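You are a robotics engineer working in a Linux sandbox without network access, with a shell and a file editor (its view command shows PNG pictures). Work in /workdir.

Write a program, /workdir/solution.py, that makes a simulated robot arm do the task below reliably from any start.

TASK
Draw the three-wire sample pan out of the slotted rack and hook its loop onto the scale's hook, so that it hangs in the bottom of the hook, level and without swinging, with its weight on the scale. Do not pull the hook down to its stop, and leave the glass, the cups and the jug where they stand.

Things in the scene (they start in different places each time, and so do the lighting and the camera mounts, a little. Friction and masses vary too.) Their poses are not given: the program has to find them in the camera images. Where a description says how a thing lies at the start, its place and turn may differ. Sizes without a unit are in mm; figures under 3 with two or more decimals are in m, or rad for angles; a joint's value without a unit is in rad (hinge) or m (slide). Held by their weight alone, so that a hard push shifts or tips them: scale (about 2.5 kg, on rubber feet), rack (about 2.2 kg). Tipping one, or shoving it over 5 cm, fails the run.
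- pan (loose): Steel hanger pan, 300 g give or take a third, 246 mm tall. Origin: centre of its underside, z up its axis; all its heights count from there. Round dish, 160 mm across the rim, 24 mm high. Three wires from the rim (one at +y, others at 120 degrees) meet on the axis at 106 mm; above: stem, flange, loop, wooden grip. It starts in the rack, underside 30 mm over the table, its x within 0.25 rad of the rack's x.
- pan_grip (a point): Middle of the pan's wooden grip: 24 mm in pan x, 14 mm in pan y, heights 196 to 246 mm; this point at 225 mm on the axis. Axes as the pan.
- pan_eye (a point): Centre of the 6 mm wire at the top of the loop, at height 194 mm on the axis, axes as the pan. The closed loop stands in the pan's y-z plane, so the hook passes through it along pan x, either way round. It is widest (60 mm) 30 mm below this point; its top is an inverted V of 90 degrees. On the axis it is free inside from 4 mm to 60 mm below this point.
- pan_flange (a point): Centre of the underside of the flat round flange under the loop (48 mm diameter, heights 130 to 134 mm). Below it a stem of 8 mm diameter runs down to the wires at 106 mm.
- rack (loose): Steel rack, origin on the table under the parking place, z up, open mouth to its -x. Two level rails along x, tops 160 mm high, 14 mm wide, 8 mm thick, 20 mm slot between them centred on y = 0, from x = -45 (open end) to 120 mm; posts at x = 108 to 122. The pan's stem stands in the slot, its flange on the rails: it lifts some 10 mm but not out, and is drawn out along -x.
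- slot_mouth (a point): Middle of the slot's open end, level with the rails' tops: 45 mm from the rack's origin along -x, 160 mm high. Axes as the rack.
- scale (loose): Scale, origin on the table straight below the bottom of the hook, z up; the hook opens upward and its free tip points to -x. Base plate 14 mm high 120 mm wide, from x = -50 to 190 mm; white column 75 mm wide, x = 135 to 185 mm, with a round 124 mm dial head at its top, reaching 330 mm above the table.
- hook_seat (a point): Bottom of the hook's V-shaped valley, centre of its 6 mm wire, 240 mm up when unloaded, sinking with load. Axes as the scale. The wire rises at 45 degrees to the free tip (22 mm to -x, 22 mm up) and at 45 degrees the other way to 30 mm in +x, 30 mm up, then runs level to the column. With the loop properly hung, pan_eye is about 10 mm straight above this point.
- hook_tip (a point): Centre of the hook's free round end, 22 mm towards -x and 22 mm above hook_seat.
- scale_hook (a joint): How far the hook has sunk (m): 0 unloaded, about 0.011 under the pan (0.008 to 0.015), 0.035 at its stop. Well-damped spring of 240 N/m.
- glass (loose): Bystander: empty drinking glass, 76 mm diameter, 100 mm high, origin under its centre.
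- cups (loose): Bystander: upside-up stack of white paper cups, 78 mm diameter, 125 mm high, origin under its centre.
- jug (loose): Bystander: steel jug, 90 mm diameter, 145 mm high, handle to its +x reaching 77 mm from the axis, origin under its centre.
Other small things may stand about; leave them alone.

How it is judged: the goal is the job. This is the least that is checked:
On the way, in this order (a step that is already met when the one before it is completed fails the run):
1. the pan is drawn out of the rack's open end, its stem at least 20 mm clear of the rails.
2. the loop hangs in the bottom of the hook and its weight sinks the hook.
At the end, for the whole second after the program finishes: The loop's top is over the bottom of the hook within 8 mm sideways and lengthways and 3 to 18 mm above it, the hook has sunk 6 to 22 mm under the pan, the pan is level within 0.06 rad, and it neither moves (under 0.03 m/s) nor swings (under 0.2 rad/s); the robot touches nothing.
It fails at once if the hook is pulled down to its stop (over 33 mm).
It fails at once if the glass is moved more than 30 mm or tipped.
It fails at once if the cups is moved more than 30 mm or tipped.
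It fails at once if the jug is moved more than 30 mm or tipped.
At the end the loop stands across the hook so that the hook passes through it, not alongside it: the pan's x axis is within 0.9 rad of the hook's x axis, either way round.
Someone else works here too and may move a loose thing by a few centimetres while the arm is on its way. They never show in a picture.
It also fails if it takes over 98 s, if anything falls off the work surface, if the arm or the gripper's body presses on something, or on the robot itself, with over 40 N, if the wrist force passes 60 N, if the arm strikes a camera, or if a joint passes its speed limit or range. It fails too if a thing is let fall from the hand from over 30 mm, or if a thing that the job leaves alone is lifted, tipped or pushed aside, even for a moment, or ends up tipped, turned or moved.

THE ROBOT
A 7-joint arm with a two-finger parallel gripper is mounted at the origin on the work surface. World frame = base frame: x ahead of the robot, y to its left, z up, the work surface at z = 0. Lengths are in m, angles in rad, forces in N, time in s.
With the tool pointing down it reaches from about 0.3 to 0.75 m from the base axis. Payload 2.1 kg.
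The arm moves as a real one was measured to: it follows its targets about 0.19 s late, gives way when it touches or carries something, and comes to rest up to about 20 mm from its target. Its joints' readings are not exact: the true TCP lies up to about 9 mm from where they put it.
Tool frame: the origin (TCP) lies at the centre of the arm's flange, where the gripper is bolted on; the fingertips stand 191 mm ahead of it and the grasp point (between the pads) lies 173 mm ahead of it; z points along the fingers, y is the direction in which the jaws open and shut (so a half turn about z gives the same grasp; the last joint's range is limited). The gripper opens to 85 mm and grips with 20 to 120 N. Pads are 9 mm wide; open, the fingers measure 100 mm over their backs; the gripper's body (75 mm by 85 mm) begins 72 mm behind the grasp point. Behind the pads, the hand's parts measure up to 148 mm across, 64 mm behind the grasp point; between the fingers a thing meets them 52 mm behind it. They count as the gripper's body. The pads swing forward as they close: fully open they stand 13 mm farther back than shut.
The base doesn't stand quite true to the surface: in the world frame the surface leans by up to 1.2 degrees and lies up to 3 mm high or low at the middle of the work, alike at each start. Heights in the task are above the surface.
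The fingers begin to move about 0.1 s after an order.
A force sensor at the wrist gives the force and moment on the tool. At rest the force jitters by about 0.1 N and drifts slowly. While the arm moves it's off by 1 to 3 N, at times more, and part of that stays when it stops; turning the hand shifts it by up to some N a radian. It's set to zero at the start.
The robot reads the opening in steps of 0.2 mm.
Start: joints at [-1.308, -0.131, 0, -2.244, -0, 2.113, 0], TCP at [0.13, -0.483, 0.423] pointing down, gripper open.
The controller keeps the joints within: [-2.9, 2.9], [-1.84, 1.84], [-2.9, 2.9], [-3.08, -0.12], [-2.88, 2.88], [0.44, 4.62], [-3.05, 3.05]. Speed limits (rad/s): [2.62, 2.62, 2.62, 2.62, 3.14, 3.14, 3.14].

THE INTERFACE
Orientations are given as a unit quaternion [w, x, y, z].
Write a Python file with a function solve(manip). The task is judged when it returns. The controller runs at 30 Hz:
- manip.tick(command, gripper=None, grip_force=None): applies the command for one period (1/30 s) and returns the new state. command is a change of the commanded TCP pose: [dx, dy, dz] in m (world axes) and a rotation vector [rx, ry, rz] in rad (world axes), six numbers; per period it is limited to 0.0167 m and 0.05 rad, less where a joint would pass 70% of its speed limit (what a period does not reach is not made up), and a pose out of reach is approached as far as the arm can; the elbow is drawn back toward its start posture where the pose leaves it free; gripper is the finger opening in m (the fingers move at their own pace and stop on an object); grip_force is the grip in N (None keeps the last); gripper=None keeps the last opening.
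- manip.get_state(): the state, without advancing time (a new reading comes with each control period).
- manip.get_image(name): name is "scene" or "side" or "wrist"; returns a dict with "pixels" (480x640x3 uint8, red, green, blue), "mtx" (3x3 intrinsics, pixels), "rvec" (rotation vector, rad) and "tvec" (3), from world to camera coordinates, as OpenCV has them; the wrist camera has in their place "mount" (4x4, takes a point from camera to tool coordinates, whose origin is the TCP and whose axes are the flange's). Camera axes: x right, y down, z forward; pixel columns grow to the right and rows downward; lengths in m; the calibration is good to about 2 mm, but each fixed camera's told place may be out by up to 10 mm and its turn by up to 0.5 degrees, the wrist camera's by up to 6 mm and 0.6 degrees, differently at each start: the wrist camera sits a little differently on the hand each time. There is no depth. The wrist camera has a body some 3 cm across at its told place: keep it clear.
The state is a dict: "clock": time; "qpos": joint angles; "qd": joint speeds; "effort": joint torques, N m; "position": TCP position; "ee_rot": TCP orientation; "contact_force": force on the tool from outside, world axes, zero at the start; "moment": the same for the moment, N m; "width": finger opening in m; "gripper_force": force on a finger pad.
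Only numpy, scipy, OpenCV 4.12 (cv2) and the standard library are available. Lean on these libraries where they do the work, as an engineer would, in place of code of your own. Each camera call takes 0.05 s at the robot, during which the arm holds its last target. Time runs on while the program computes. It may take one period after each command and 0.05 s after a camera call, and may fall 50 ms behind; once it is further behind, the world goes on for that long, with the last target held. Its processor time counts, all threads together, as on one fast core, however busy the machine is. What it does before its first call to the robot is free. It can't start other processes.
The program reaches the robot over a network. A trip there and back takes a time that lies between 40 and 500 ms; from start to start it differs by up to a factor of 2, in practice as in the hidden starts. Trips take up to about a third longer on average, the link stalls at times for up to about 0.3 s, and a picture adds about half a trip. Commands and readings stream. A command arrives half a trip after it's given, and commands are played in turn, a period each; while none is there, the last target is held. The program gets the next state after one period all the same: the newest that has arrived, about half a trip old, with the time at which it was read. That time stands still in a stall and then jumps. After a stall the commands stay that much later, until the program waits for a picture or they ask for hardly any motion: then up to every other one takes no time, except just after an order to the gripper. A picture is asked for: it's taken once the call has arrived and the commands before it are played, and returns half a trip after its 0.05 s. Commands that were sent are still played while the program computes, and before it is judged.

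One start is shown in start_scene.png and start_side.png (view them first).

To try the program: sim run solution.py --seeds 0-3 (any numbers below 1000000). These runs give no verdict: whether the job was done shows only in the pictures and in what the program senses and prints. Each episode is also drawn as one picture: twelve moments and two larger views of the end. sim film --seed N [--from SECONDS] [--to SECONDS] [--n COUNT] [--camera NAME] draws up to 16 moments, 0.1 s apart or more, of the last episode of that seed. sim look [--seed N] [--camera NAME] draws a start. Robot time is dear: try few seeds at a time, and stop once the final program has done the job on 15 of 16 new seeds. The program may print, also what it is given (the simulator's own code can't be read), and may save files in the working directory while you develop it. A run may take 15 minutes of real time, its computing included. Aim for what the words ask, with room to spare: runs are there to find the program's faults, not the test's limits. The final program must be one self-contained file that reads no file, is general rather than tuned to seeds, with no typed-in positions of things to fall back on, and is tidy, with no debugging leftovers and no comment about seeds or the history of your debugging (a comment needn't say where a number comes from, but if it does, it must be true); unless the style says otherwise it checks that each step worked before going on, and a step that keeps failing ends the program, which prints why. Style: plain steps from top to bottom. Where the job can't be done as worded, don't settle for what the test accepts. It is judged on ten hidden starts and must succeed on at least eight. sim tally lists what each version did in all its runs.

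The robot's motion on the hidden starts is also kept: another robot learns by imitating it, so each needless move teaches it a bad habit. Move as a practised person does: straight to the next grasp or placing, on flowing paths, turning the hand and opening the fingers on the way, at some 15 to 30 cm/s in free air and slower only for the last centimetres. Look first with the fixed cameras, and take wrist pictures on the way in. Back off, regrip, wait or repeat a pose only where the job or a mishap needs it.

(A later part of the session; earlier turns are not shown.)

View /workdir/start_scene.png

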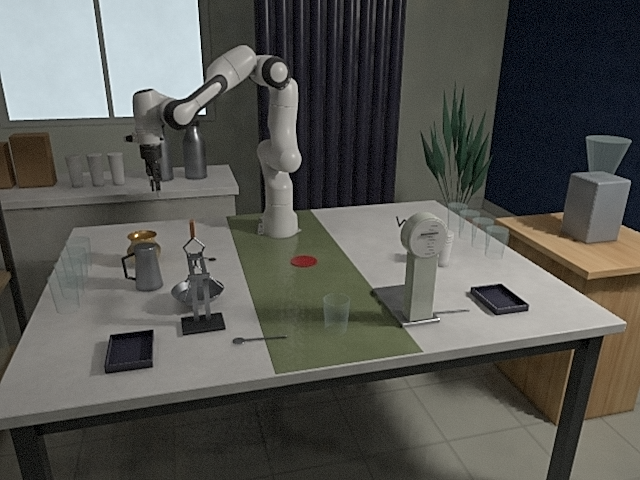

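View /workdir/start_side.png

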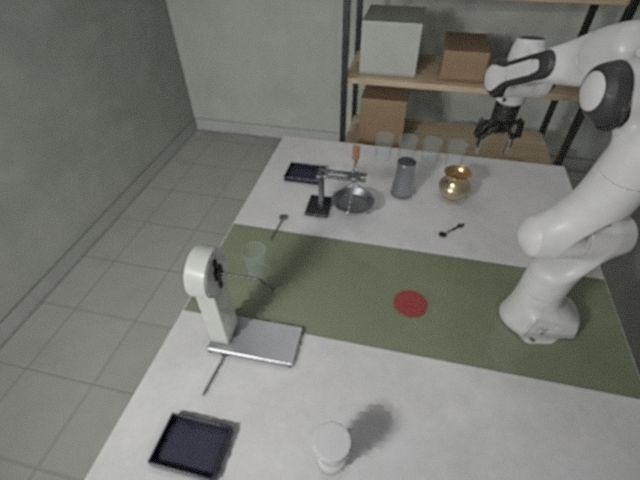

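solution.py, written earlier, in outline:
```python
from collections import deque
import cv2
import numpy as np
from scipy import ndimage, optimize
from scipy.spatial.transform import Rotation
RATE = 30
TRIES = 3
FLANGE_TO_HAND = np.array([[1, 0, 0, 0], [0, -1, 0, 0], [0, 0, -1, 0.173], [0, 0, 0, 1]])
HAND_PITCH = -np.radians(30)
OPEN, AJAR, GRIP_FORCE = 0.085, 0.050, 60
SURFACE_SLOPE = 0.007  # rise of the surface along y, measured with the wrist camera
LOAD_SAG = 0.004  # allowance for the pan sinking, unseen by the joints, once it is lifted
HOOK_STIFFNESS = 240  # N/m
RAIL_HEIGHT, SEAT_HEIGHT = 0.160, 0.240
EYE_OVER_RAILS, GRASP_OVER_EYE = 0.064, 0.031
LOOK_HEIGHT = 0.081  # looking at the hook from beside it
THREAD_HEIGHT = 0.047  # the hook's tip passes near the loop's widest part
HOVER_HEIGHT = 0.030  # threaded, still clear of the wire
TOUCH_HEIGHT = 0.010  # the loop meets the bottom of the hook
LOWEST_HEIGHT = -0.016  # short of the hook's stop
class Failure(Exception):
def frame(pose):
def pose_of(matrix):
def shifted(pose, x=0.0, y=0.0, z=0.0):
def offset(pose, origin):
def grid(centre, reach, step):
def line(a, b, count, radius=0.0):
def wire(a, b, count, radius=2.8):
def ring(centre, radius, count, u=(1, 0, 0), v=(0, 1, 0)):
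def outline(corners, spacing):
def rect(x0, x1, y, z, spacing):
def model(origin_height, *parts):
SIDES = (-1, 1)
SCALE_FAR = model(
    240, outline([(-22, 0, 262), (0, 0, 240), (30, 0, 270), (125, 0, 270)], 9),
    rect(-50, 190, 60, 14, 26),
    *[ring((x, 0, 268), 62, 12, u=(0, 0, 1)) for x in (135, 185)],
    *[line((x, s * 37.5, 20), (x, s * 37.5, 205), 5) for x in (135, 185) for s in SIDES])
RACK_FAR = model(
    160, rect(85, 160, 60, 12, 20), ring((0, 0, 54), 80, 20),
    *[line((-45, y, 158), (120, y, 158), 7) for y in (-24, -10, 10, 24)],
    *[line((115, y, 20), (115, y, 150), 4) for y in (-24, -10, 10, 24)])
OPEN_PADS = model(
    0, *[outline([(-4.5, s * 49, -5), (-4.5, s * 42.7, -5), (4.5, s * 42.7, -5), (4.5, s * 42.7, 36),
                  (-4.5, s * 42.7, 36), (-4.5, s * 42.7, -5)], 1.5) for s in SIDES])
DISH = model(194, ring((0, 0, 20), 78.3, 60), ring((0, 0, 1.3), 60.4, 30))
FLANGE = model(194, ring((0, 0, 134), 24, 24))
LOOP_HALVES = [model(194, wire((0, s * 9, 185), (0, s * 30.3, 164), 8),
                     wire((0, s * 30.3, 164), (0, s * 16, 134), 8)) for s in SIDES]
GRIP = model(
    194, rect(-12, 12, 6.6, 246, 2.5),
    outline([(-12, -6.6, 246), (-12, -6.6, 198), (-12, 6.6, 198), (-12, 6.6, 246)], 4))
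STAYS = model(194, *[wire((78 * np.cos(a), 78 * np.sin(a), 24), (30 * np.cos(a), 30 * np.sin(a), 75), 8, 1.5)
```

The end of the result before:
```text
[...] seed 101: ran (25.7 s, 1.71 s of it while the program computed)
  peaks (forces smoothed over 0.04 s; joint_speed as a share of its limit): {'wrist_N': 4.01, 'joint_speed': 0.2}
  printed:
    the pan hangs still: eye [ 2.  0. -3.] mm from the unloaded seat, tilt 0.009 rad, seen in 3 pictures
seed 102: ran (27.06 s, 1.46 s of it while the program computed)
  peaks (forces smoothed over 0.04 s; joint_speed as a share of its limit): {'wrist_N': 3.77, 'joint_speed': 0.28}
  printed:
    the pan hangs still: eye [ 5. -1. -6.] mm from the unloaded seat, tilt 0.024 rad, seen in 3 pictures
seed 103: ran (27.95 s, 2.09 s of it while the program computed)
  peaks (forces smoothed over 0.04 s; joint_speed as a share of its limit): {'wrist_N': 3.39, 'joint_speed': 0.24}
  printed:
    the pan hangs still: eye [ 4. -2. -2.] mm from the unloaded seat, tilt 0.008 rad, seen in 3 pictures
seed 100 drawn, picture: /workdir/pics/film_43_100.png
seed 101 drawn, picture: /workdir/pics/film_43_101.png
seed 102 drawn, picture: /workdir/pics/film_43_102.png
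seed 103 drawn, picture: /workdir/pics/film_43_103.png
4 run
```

```bash
cd /workdir; sim run solution.py --seeds 104-109 | grep -v drawn; sim run solution.py --seeds 110-115 | grep -v drawn; python3 - <<'E'
import cv2,glob,numpy as np
def f(s): return cv2.imread(sorted(glob.glob(f'pics/film_*_{s}.png'))[-1])
for k in (0,1):
    T=[]
    for s in range(100+8*k,108+8*k):
        i=f(s);T.append(np.vstack([np.hstack([i[675:1125,130:430],i[675:1125,700:1100][:, :]])[:,:700],cv2.resize(np.hstack([i[60:200,20:290],i[510:650,920:1190]]),(700,182))]))
    cv2.imwrite(f'pics/end{k}.png',np.vstack([np.hstack(T[:3]),np.hstack(T[3:6]),np.hstack(T[6:]+[0*T[0]])]))
E
```

View /workdir/pics/end0.png

View /workdir/pics/end1.png

```text
seed 104: ran (28.54 s, 2.06 s of it while the program computed)
  peaks (forces smoothed over 0.04 s; joint_speed as a share of its limit): {'wrist_N': 3.49, 'joint_speed': 0.27}
  printed:
    the pan hangs still: eye [ 3.  0. -4.] mm from the unloaded seat, tilt 0.018 rad, seen in 3 pictures
seed 105: ran (29.15 s, 1.87 s of it while the program computed)
  peaks (forces smoothed over 0.04 s; joint_speed as a share of its limit): {'wrist_N': 3.26, 'joint_speed': 0.29}
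  printed:
    the pan hangs still: eye [ 5.  0. -4.] mm from the unloaded seat, tilt 0.010 rad, seen in 3 pictures
seed 106: ran (26.48 s, 2.06 s of it while the program computed)
  peaks (forces smoothed over 0.04 s; joint_speed as a share of its limit): {'wrist_N': 2.73, 'joint_speed': 0.23}
  printed:
    the pan hangs still: eye [ 1. -1.  3.] mm from the unloaded seat, tilt 0.011 rad, seen in 3 pictures
seed 107: ran (26.59 s, 2.23 s of it while the program computed)
  peaks (forces smoothed over 0.04 s; joint_speed as a share of its limit): {'wrist_N': 4.07, 'joint_speed': 0.26}
  printed:
    the pan hangs still: eye [ 2. -3. -7.] mm from the unloaded seat, tilt 0.016 rad, seen in 3 pictures
seed 108: ran (26.2 s, 1.18 s of it while the program computed)
  peaks (forces smoothed over 0.04 s; joint_speed as a share of its limit): {'wrist_N': 3.83, 'joint_speed': 0.25}
  printed:
    the pan hangs still: eye [ 2. -2. -7.] mm from the unloaded seat, tilt 0.024 rad, seen in 3 pictures
seed 109: ran (26.11 s, 2.25 s of it while the program computed)
  peaks (forces smoothed over 0.04 s; joint_speed as a share of its limit): {'wrist_N': 3.15, 'joint_speed': 0.28}
  printed:
    the pan hangs still: eye [1. 1. 4.] mm from the unloaded seat, tilt 0.022 rad, seen in 3 pictures
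6 run
seed 110: ran (27.7 s, 2.19 s of it while the program computed)
  peaks (forces smoothed over 0.04 s; joint_speed as a share of its limit): {'wrist_N': 3.72, 'joint_speed': 0.28}
  printed:
    the pan hangs still: eye [ 2. -0. -2.] mm from the unloaded seat, tilt 0.008 rad, seen in 3 pictures
seed 111: ran (29.84 s, 2.28 s of it while the program computed)
  peaks (forces smoothed over 0.04 s; joint_speed as a share of its limit): {'wrist_N': 4.19, 'joint_speed': 0.27}
  printed:
    the pan hangs still: eye [ 4. -2. -9.] mm from the unloaded seat, tilt 0.003 rad, seen in 3 pictures
seed 112: ran (29.58 s, 1.67 s of it while the program computed)
  peaks (forces smoothed over 0.04 s; joint_speed as a share of its limit): {'wrist_N': 2.75, 'joint_speed': 0.29}
  printed:
    the pan hangs still: eye [ 5. -1. -3.] mm from the unloaded seat, tilt 0.007 rad, seen in 3 pictures
seed 113: ran (26.9 s, 2.43 s of it while the program computed)
  peaks (forces smoothed over 0.04 s; joint_speed as a share of its limit): {'wrist_N': 3.01, 'joint_speed': 0.35}
  printed:
    the pan hangs still: eye [ 6.  1. -4.] mm from the unloaded seat, tilt 0.016 rad, seen in 3 pictures
seed 114: ran (23.83 s, 1.12 s of it while the program computed)
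  peaks (forces smoothed over 0.04 s; joint_speed as a share of its limit): {'wrist_N': 3.12, 'joint_speed': 0.22}
  printed:
    the pan hangs still: eye [ 1. -1.  2.] mm from the unloaded seat, tilt 0.008 rad, seen in 3 pictures
seed 115: ran (32.57 s, 1.43 s of it while the program computed)
  peaks (forces smoothed over 0.04 s; joint_speed as a share of its limit): {'wrist_N': 3.11, 'joint_speed': 0.2}
  printed:
    the loop did not reach the bottom of the hook; backing off to look again
    the pan hangs still: eye [-2. -2.  4.] mm from the unloaded seat, tilt 0.012 rad, seen in 3 pictures
6 run
```

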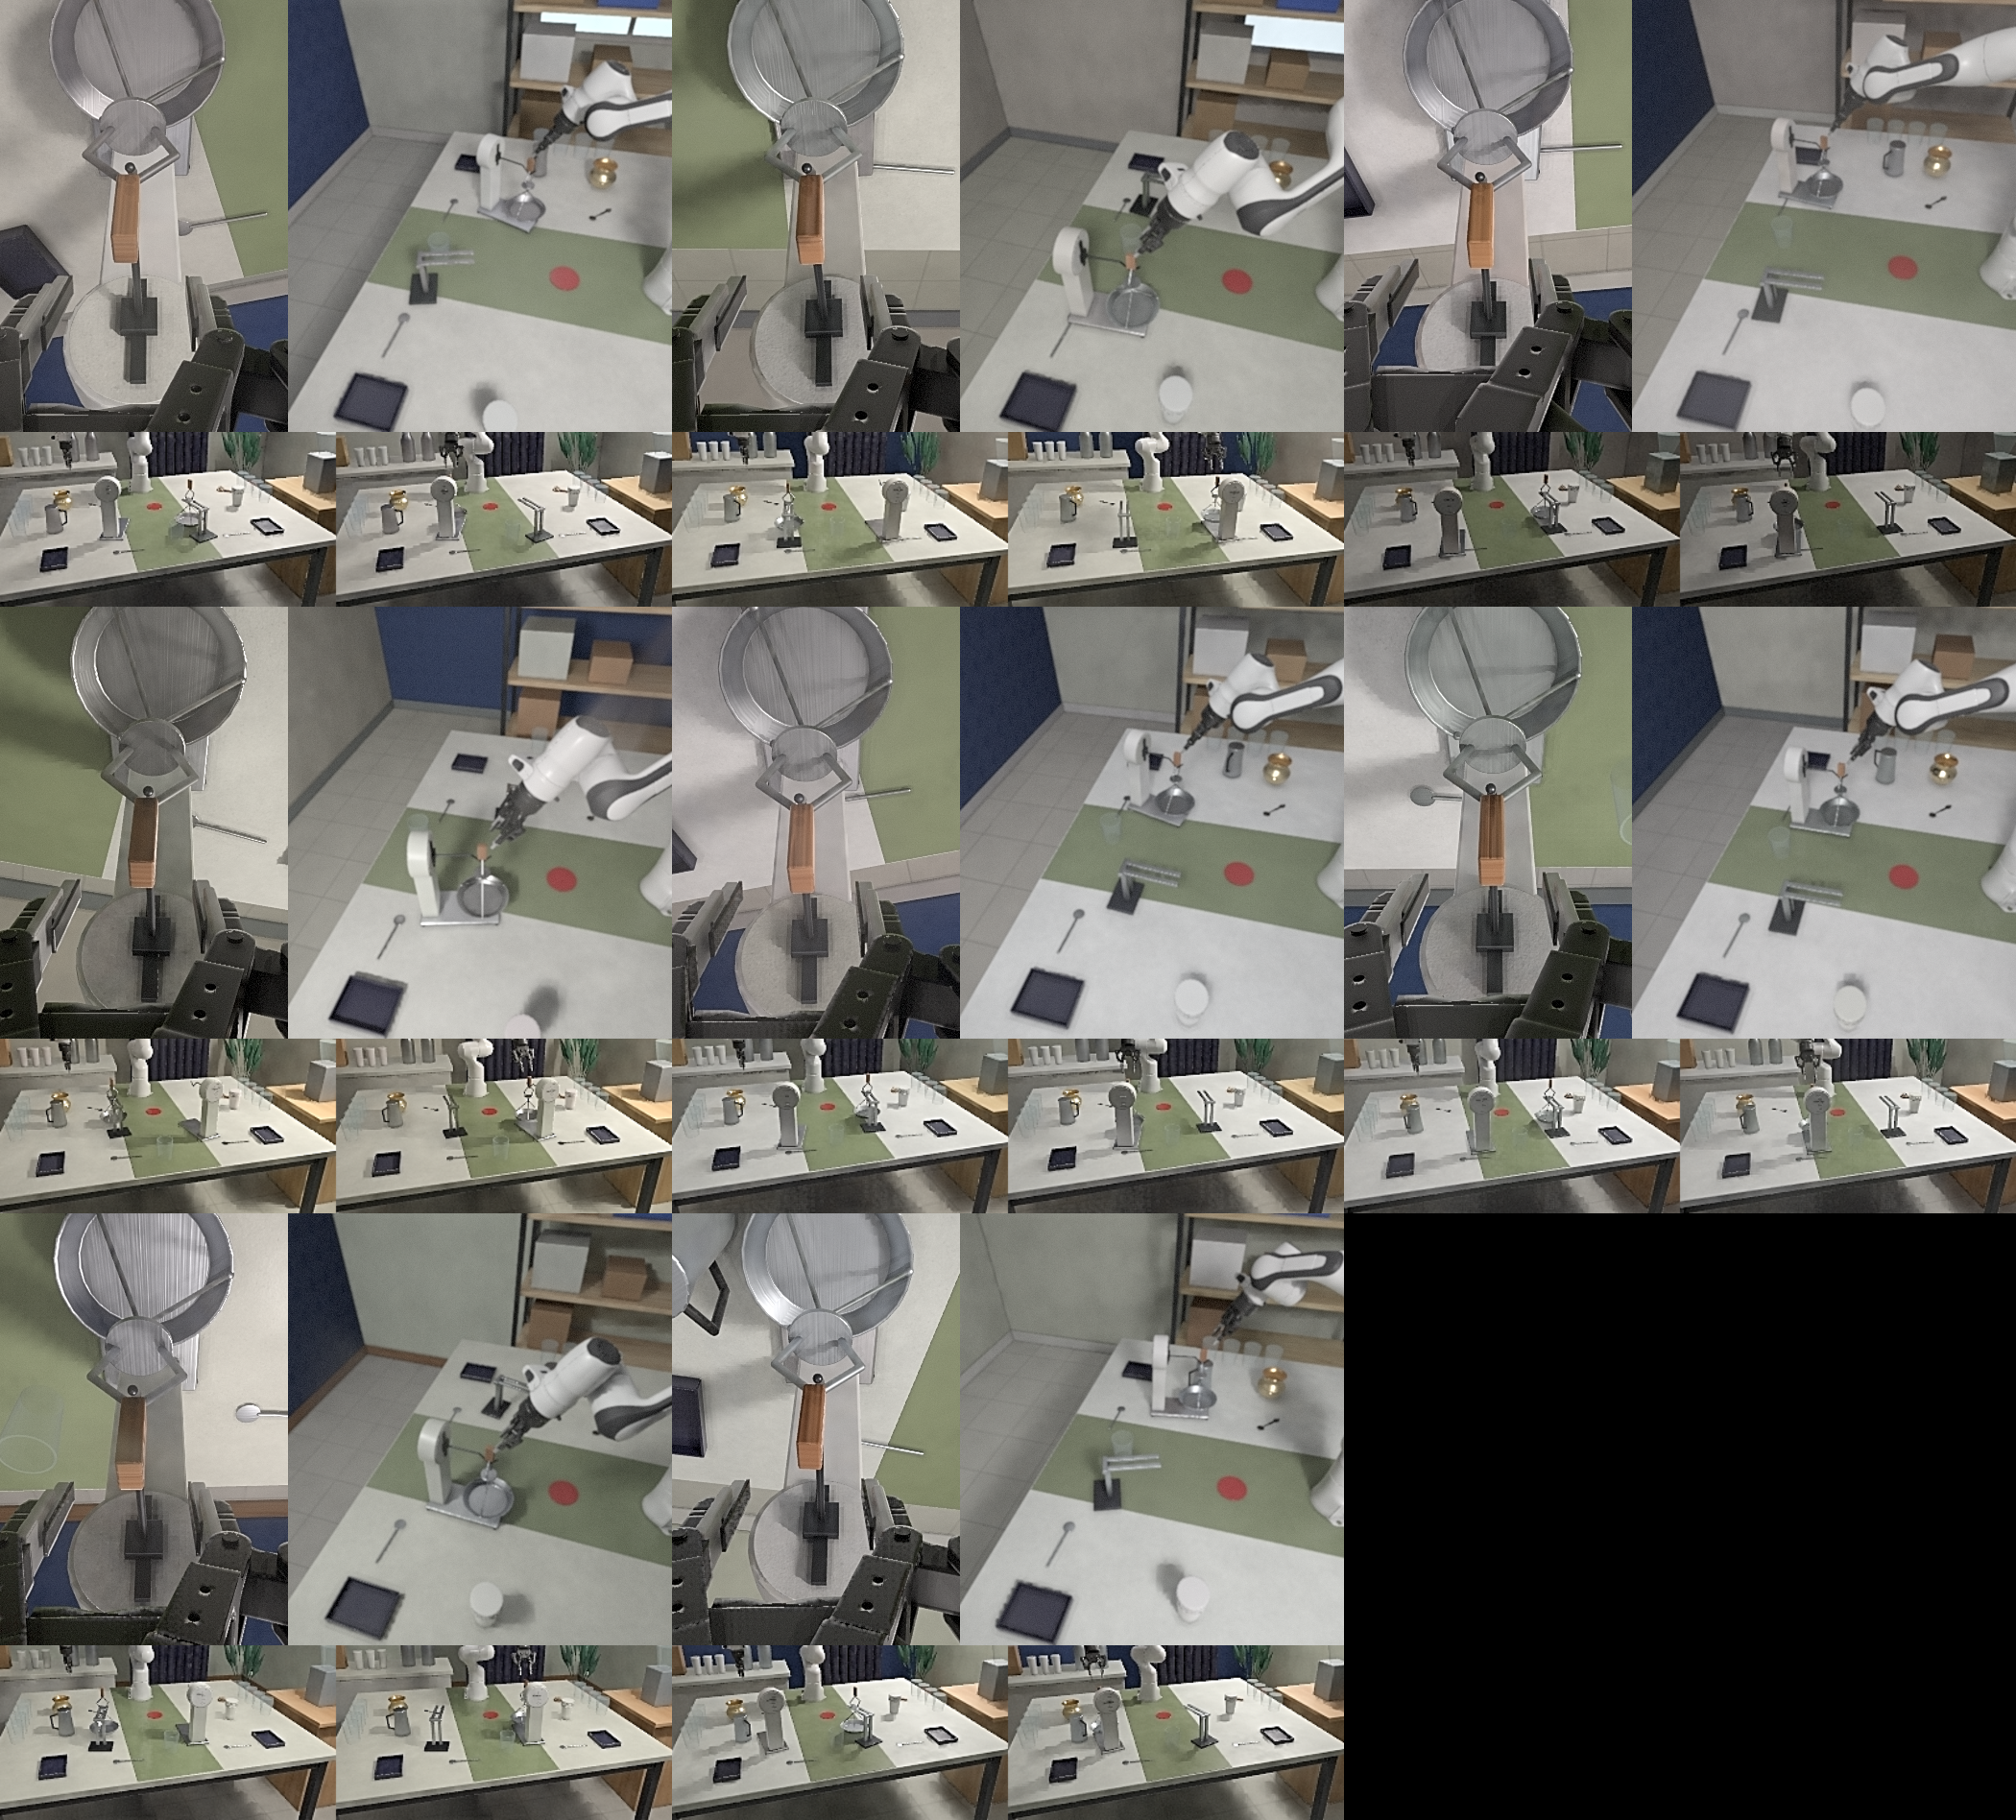

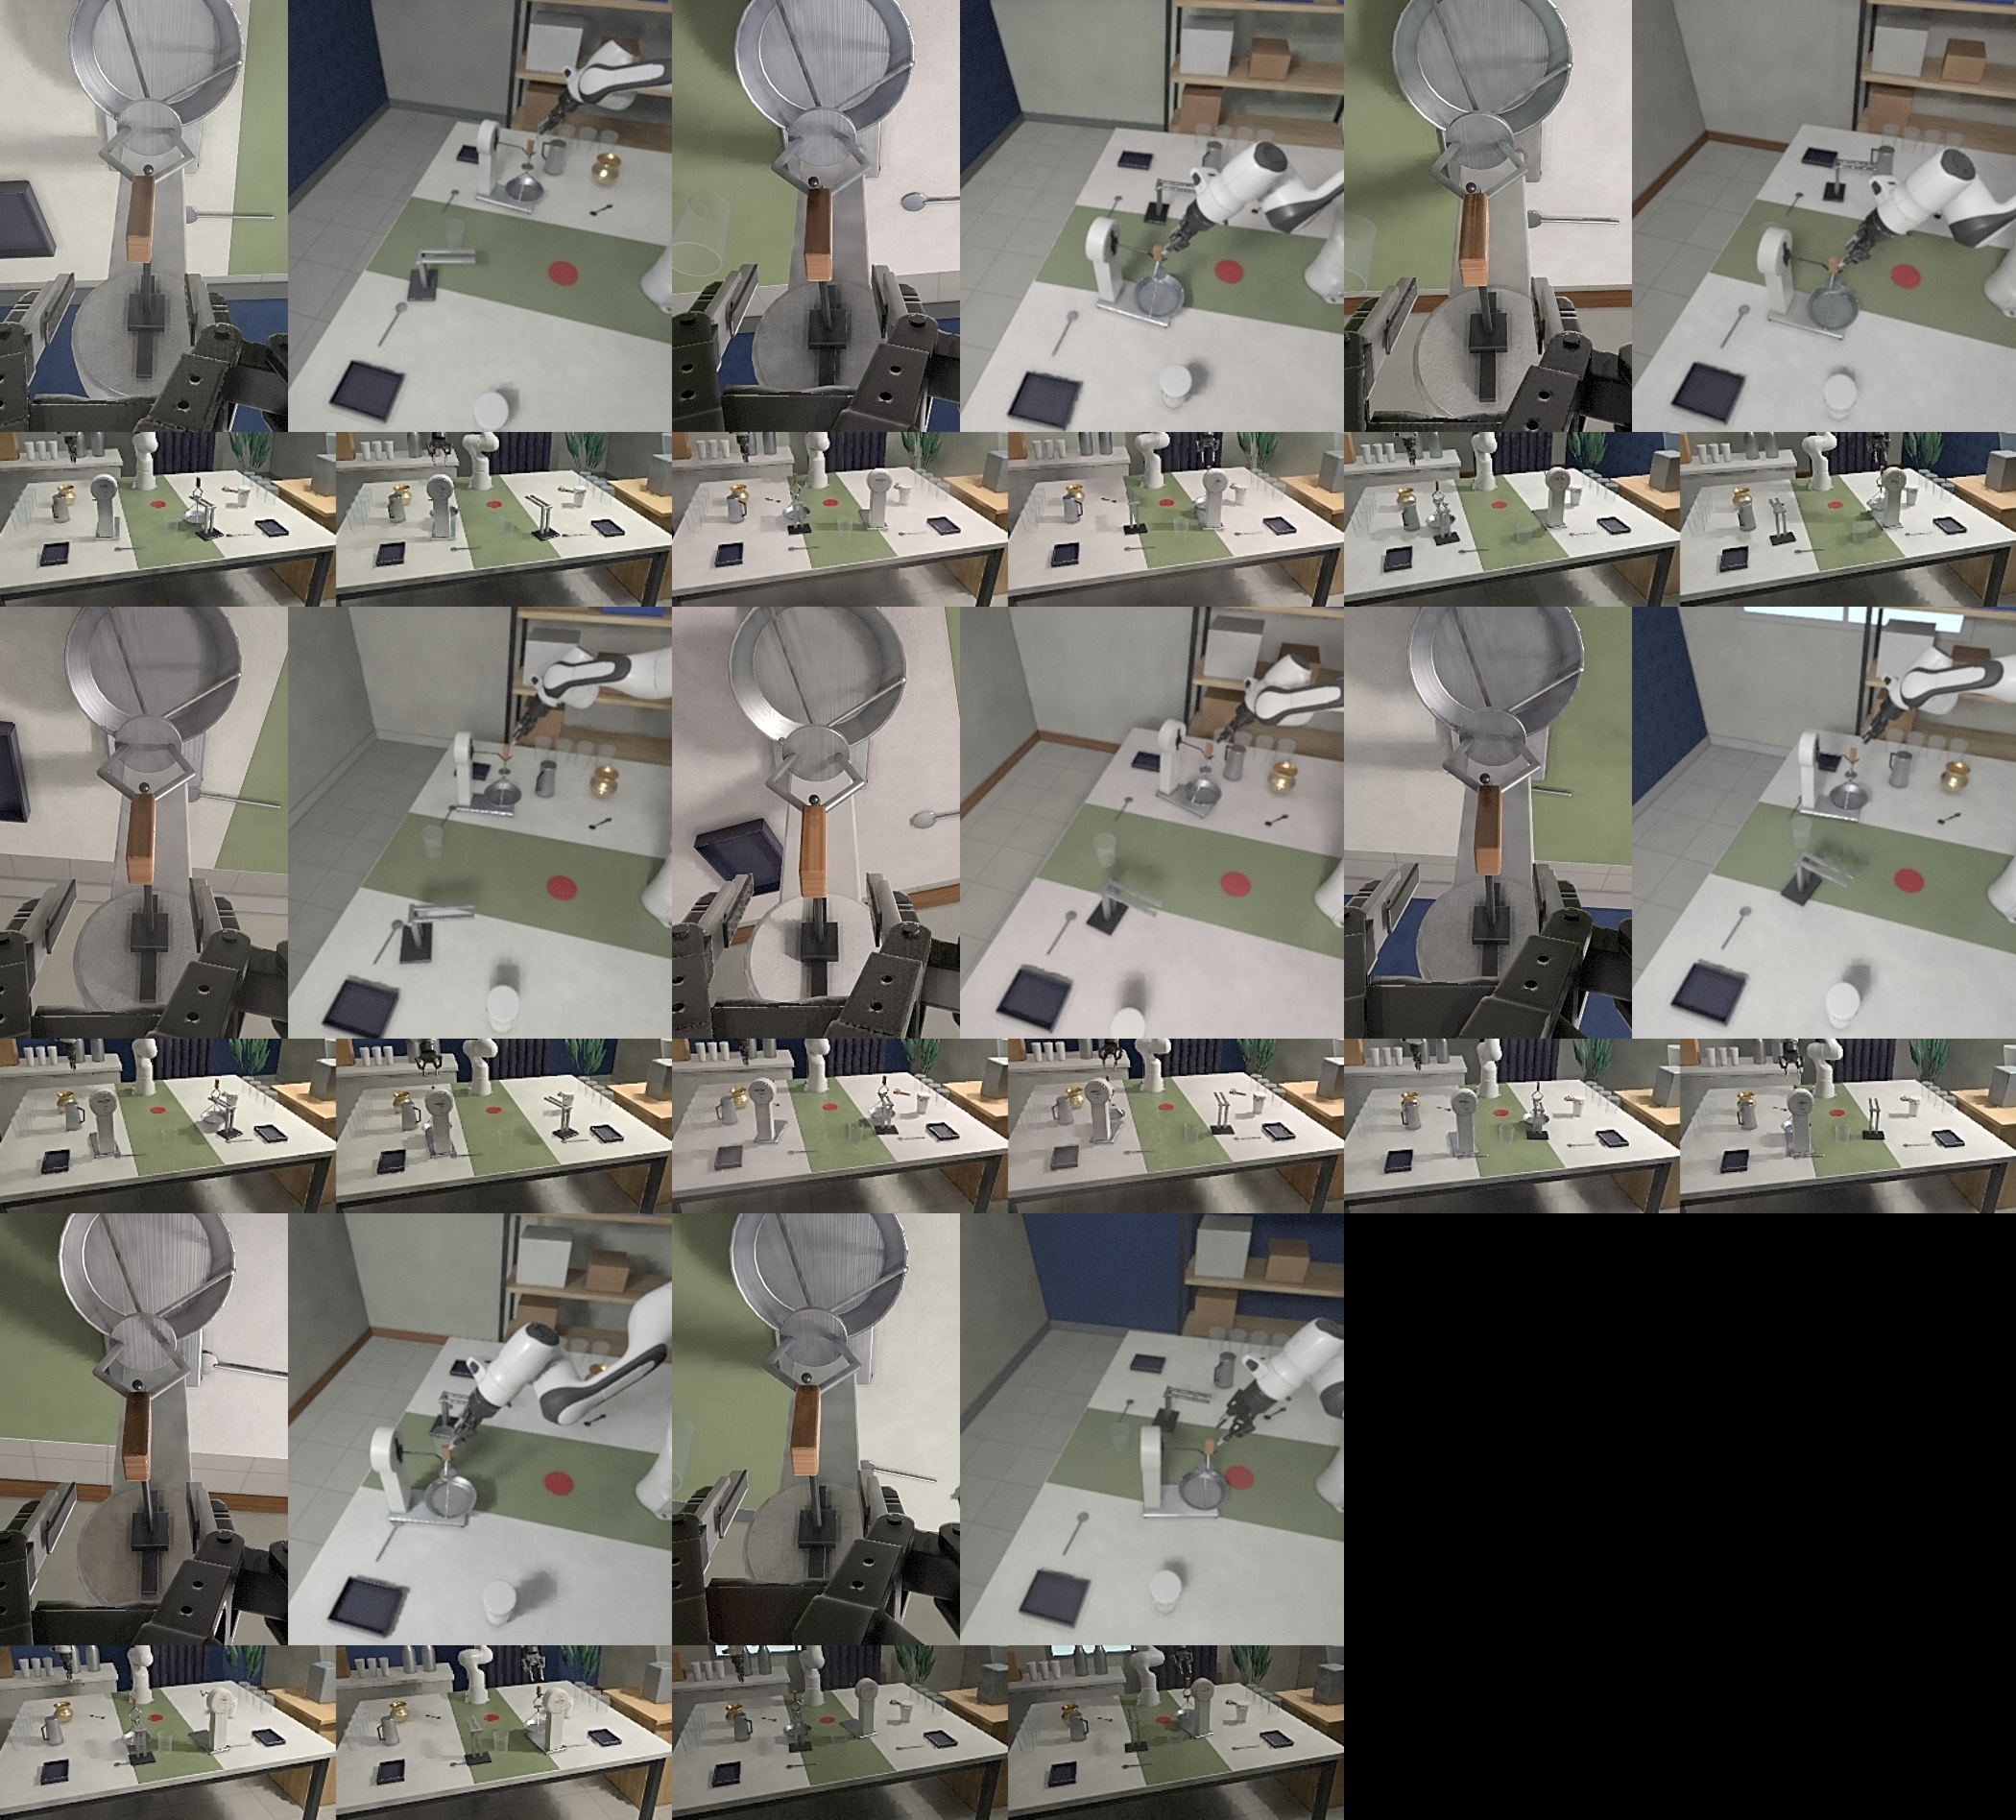

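```bash
cd /workdir; sim film --seed 115 --from 13.5 --to 21 --n 16 --camera wrist; sim tally solution.py; python3 -c "import solution"; grep -n "seed\|open(" solution.py
```

```text
picture: /workdir/pics/part_2_115.png
versions 1-4: 20 runs
version 5, dev.py: 3 runs, on seeds 0-2; peak wrist force 5 N, highest fall 0 mm, largest shift of a thing to be left alone 0 mm
version 6, dev.py: 3 runs, on seeds 11-13; peak wrist force 4 N, highest fall 1 mm, largest shift of a thing to be left alone 0 mm
version 7, dev.py: 4 runs, on seeds 3-6; peak wrist force 4 N, highest fall 2 mm, largest shift of a thing to be left alone 0 mm
version 8, dev.py: 1 runs, on seeds 7; peak wrist force 4 N, highest fall 0 mm, largest shift of a thing to be left alone 0 mm
version 9, dev.py: 1 runs, on seeds 8; peak wrist force 5 N, highest fall 0 mm, largest shift of a thing to be left alone 0 mm
version 10, dev.py: 1 runs, on seeds 14; peak wrist force 6 N, highest fall 0 mm, largest shift of a thing to be left alone 0 mm
version 11, dev.py: 1 runs, on seeds 7; peak wrist force 4 N, highest fall 0 mm, largest shift of a thing to be left alone 0 mm
version 12, dev.py: 2 runs, on seeds 9-10; peak wrist force 4 N, highest fall 0 mm, largest shift of a thing to be left alone 0 mm
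version 13, dev.py: 1 runs, on seeds 15; peak wrist force 4 N, highest fall 0 mm, largest shift of a thing to be left alone 0 mm
version 14, dev.py: 1 runs, on seeds 2; peak wrist force 8 N, highest fall 1 mm, largest shift of a thing to be left alone 0 mm
version 15, dev.py: 1 runs, on seeds 2; peak wrist force 8 N, highest fall 0 mm, largest shift of a thing to be left alone 0 mm
version 16, solution.py as it stands: 16 runs, on seeds 100-115; peak wrist force 4 N, highest fall 1 mm, largest shift of a thing to be left alone 0 mm
205:            recombination=0.95, polish=False, seed=0, updating="deferred", vectorized=True)
```

View /workdir/pics/part_2_115.png

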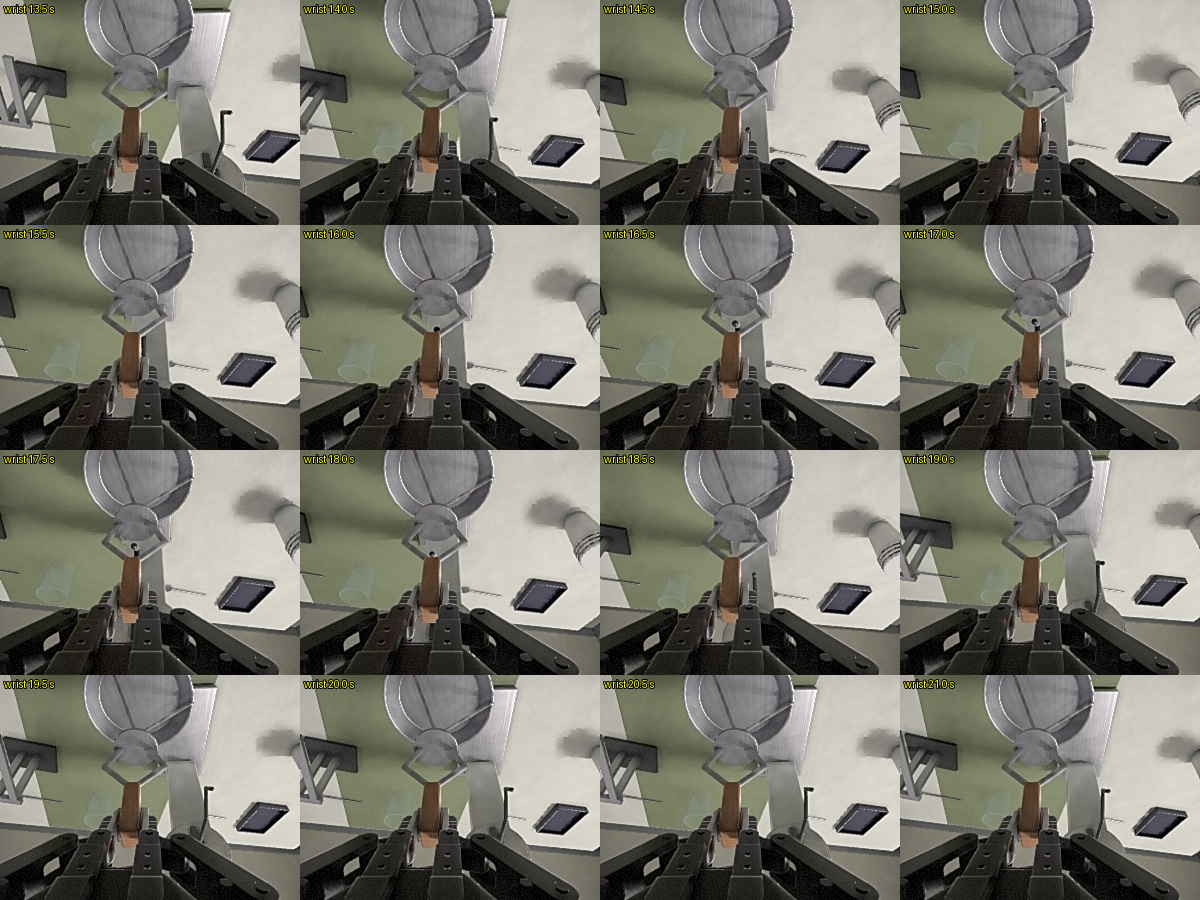

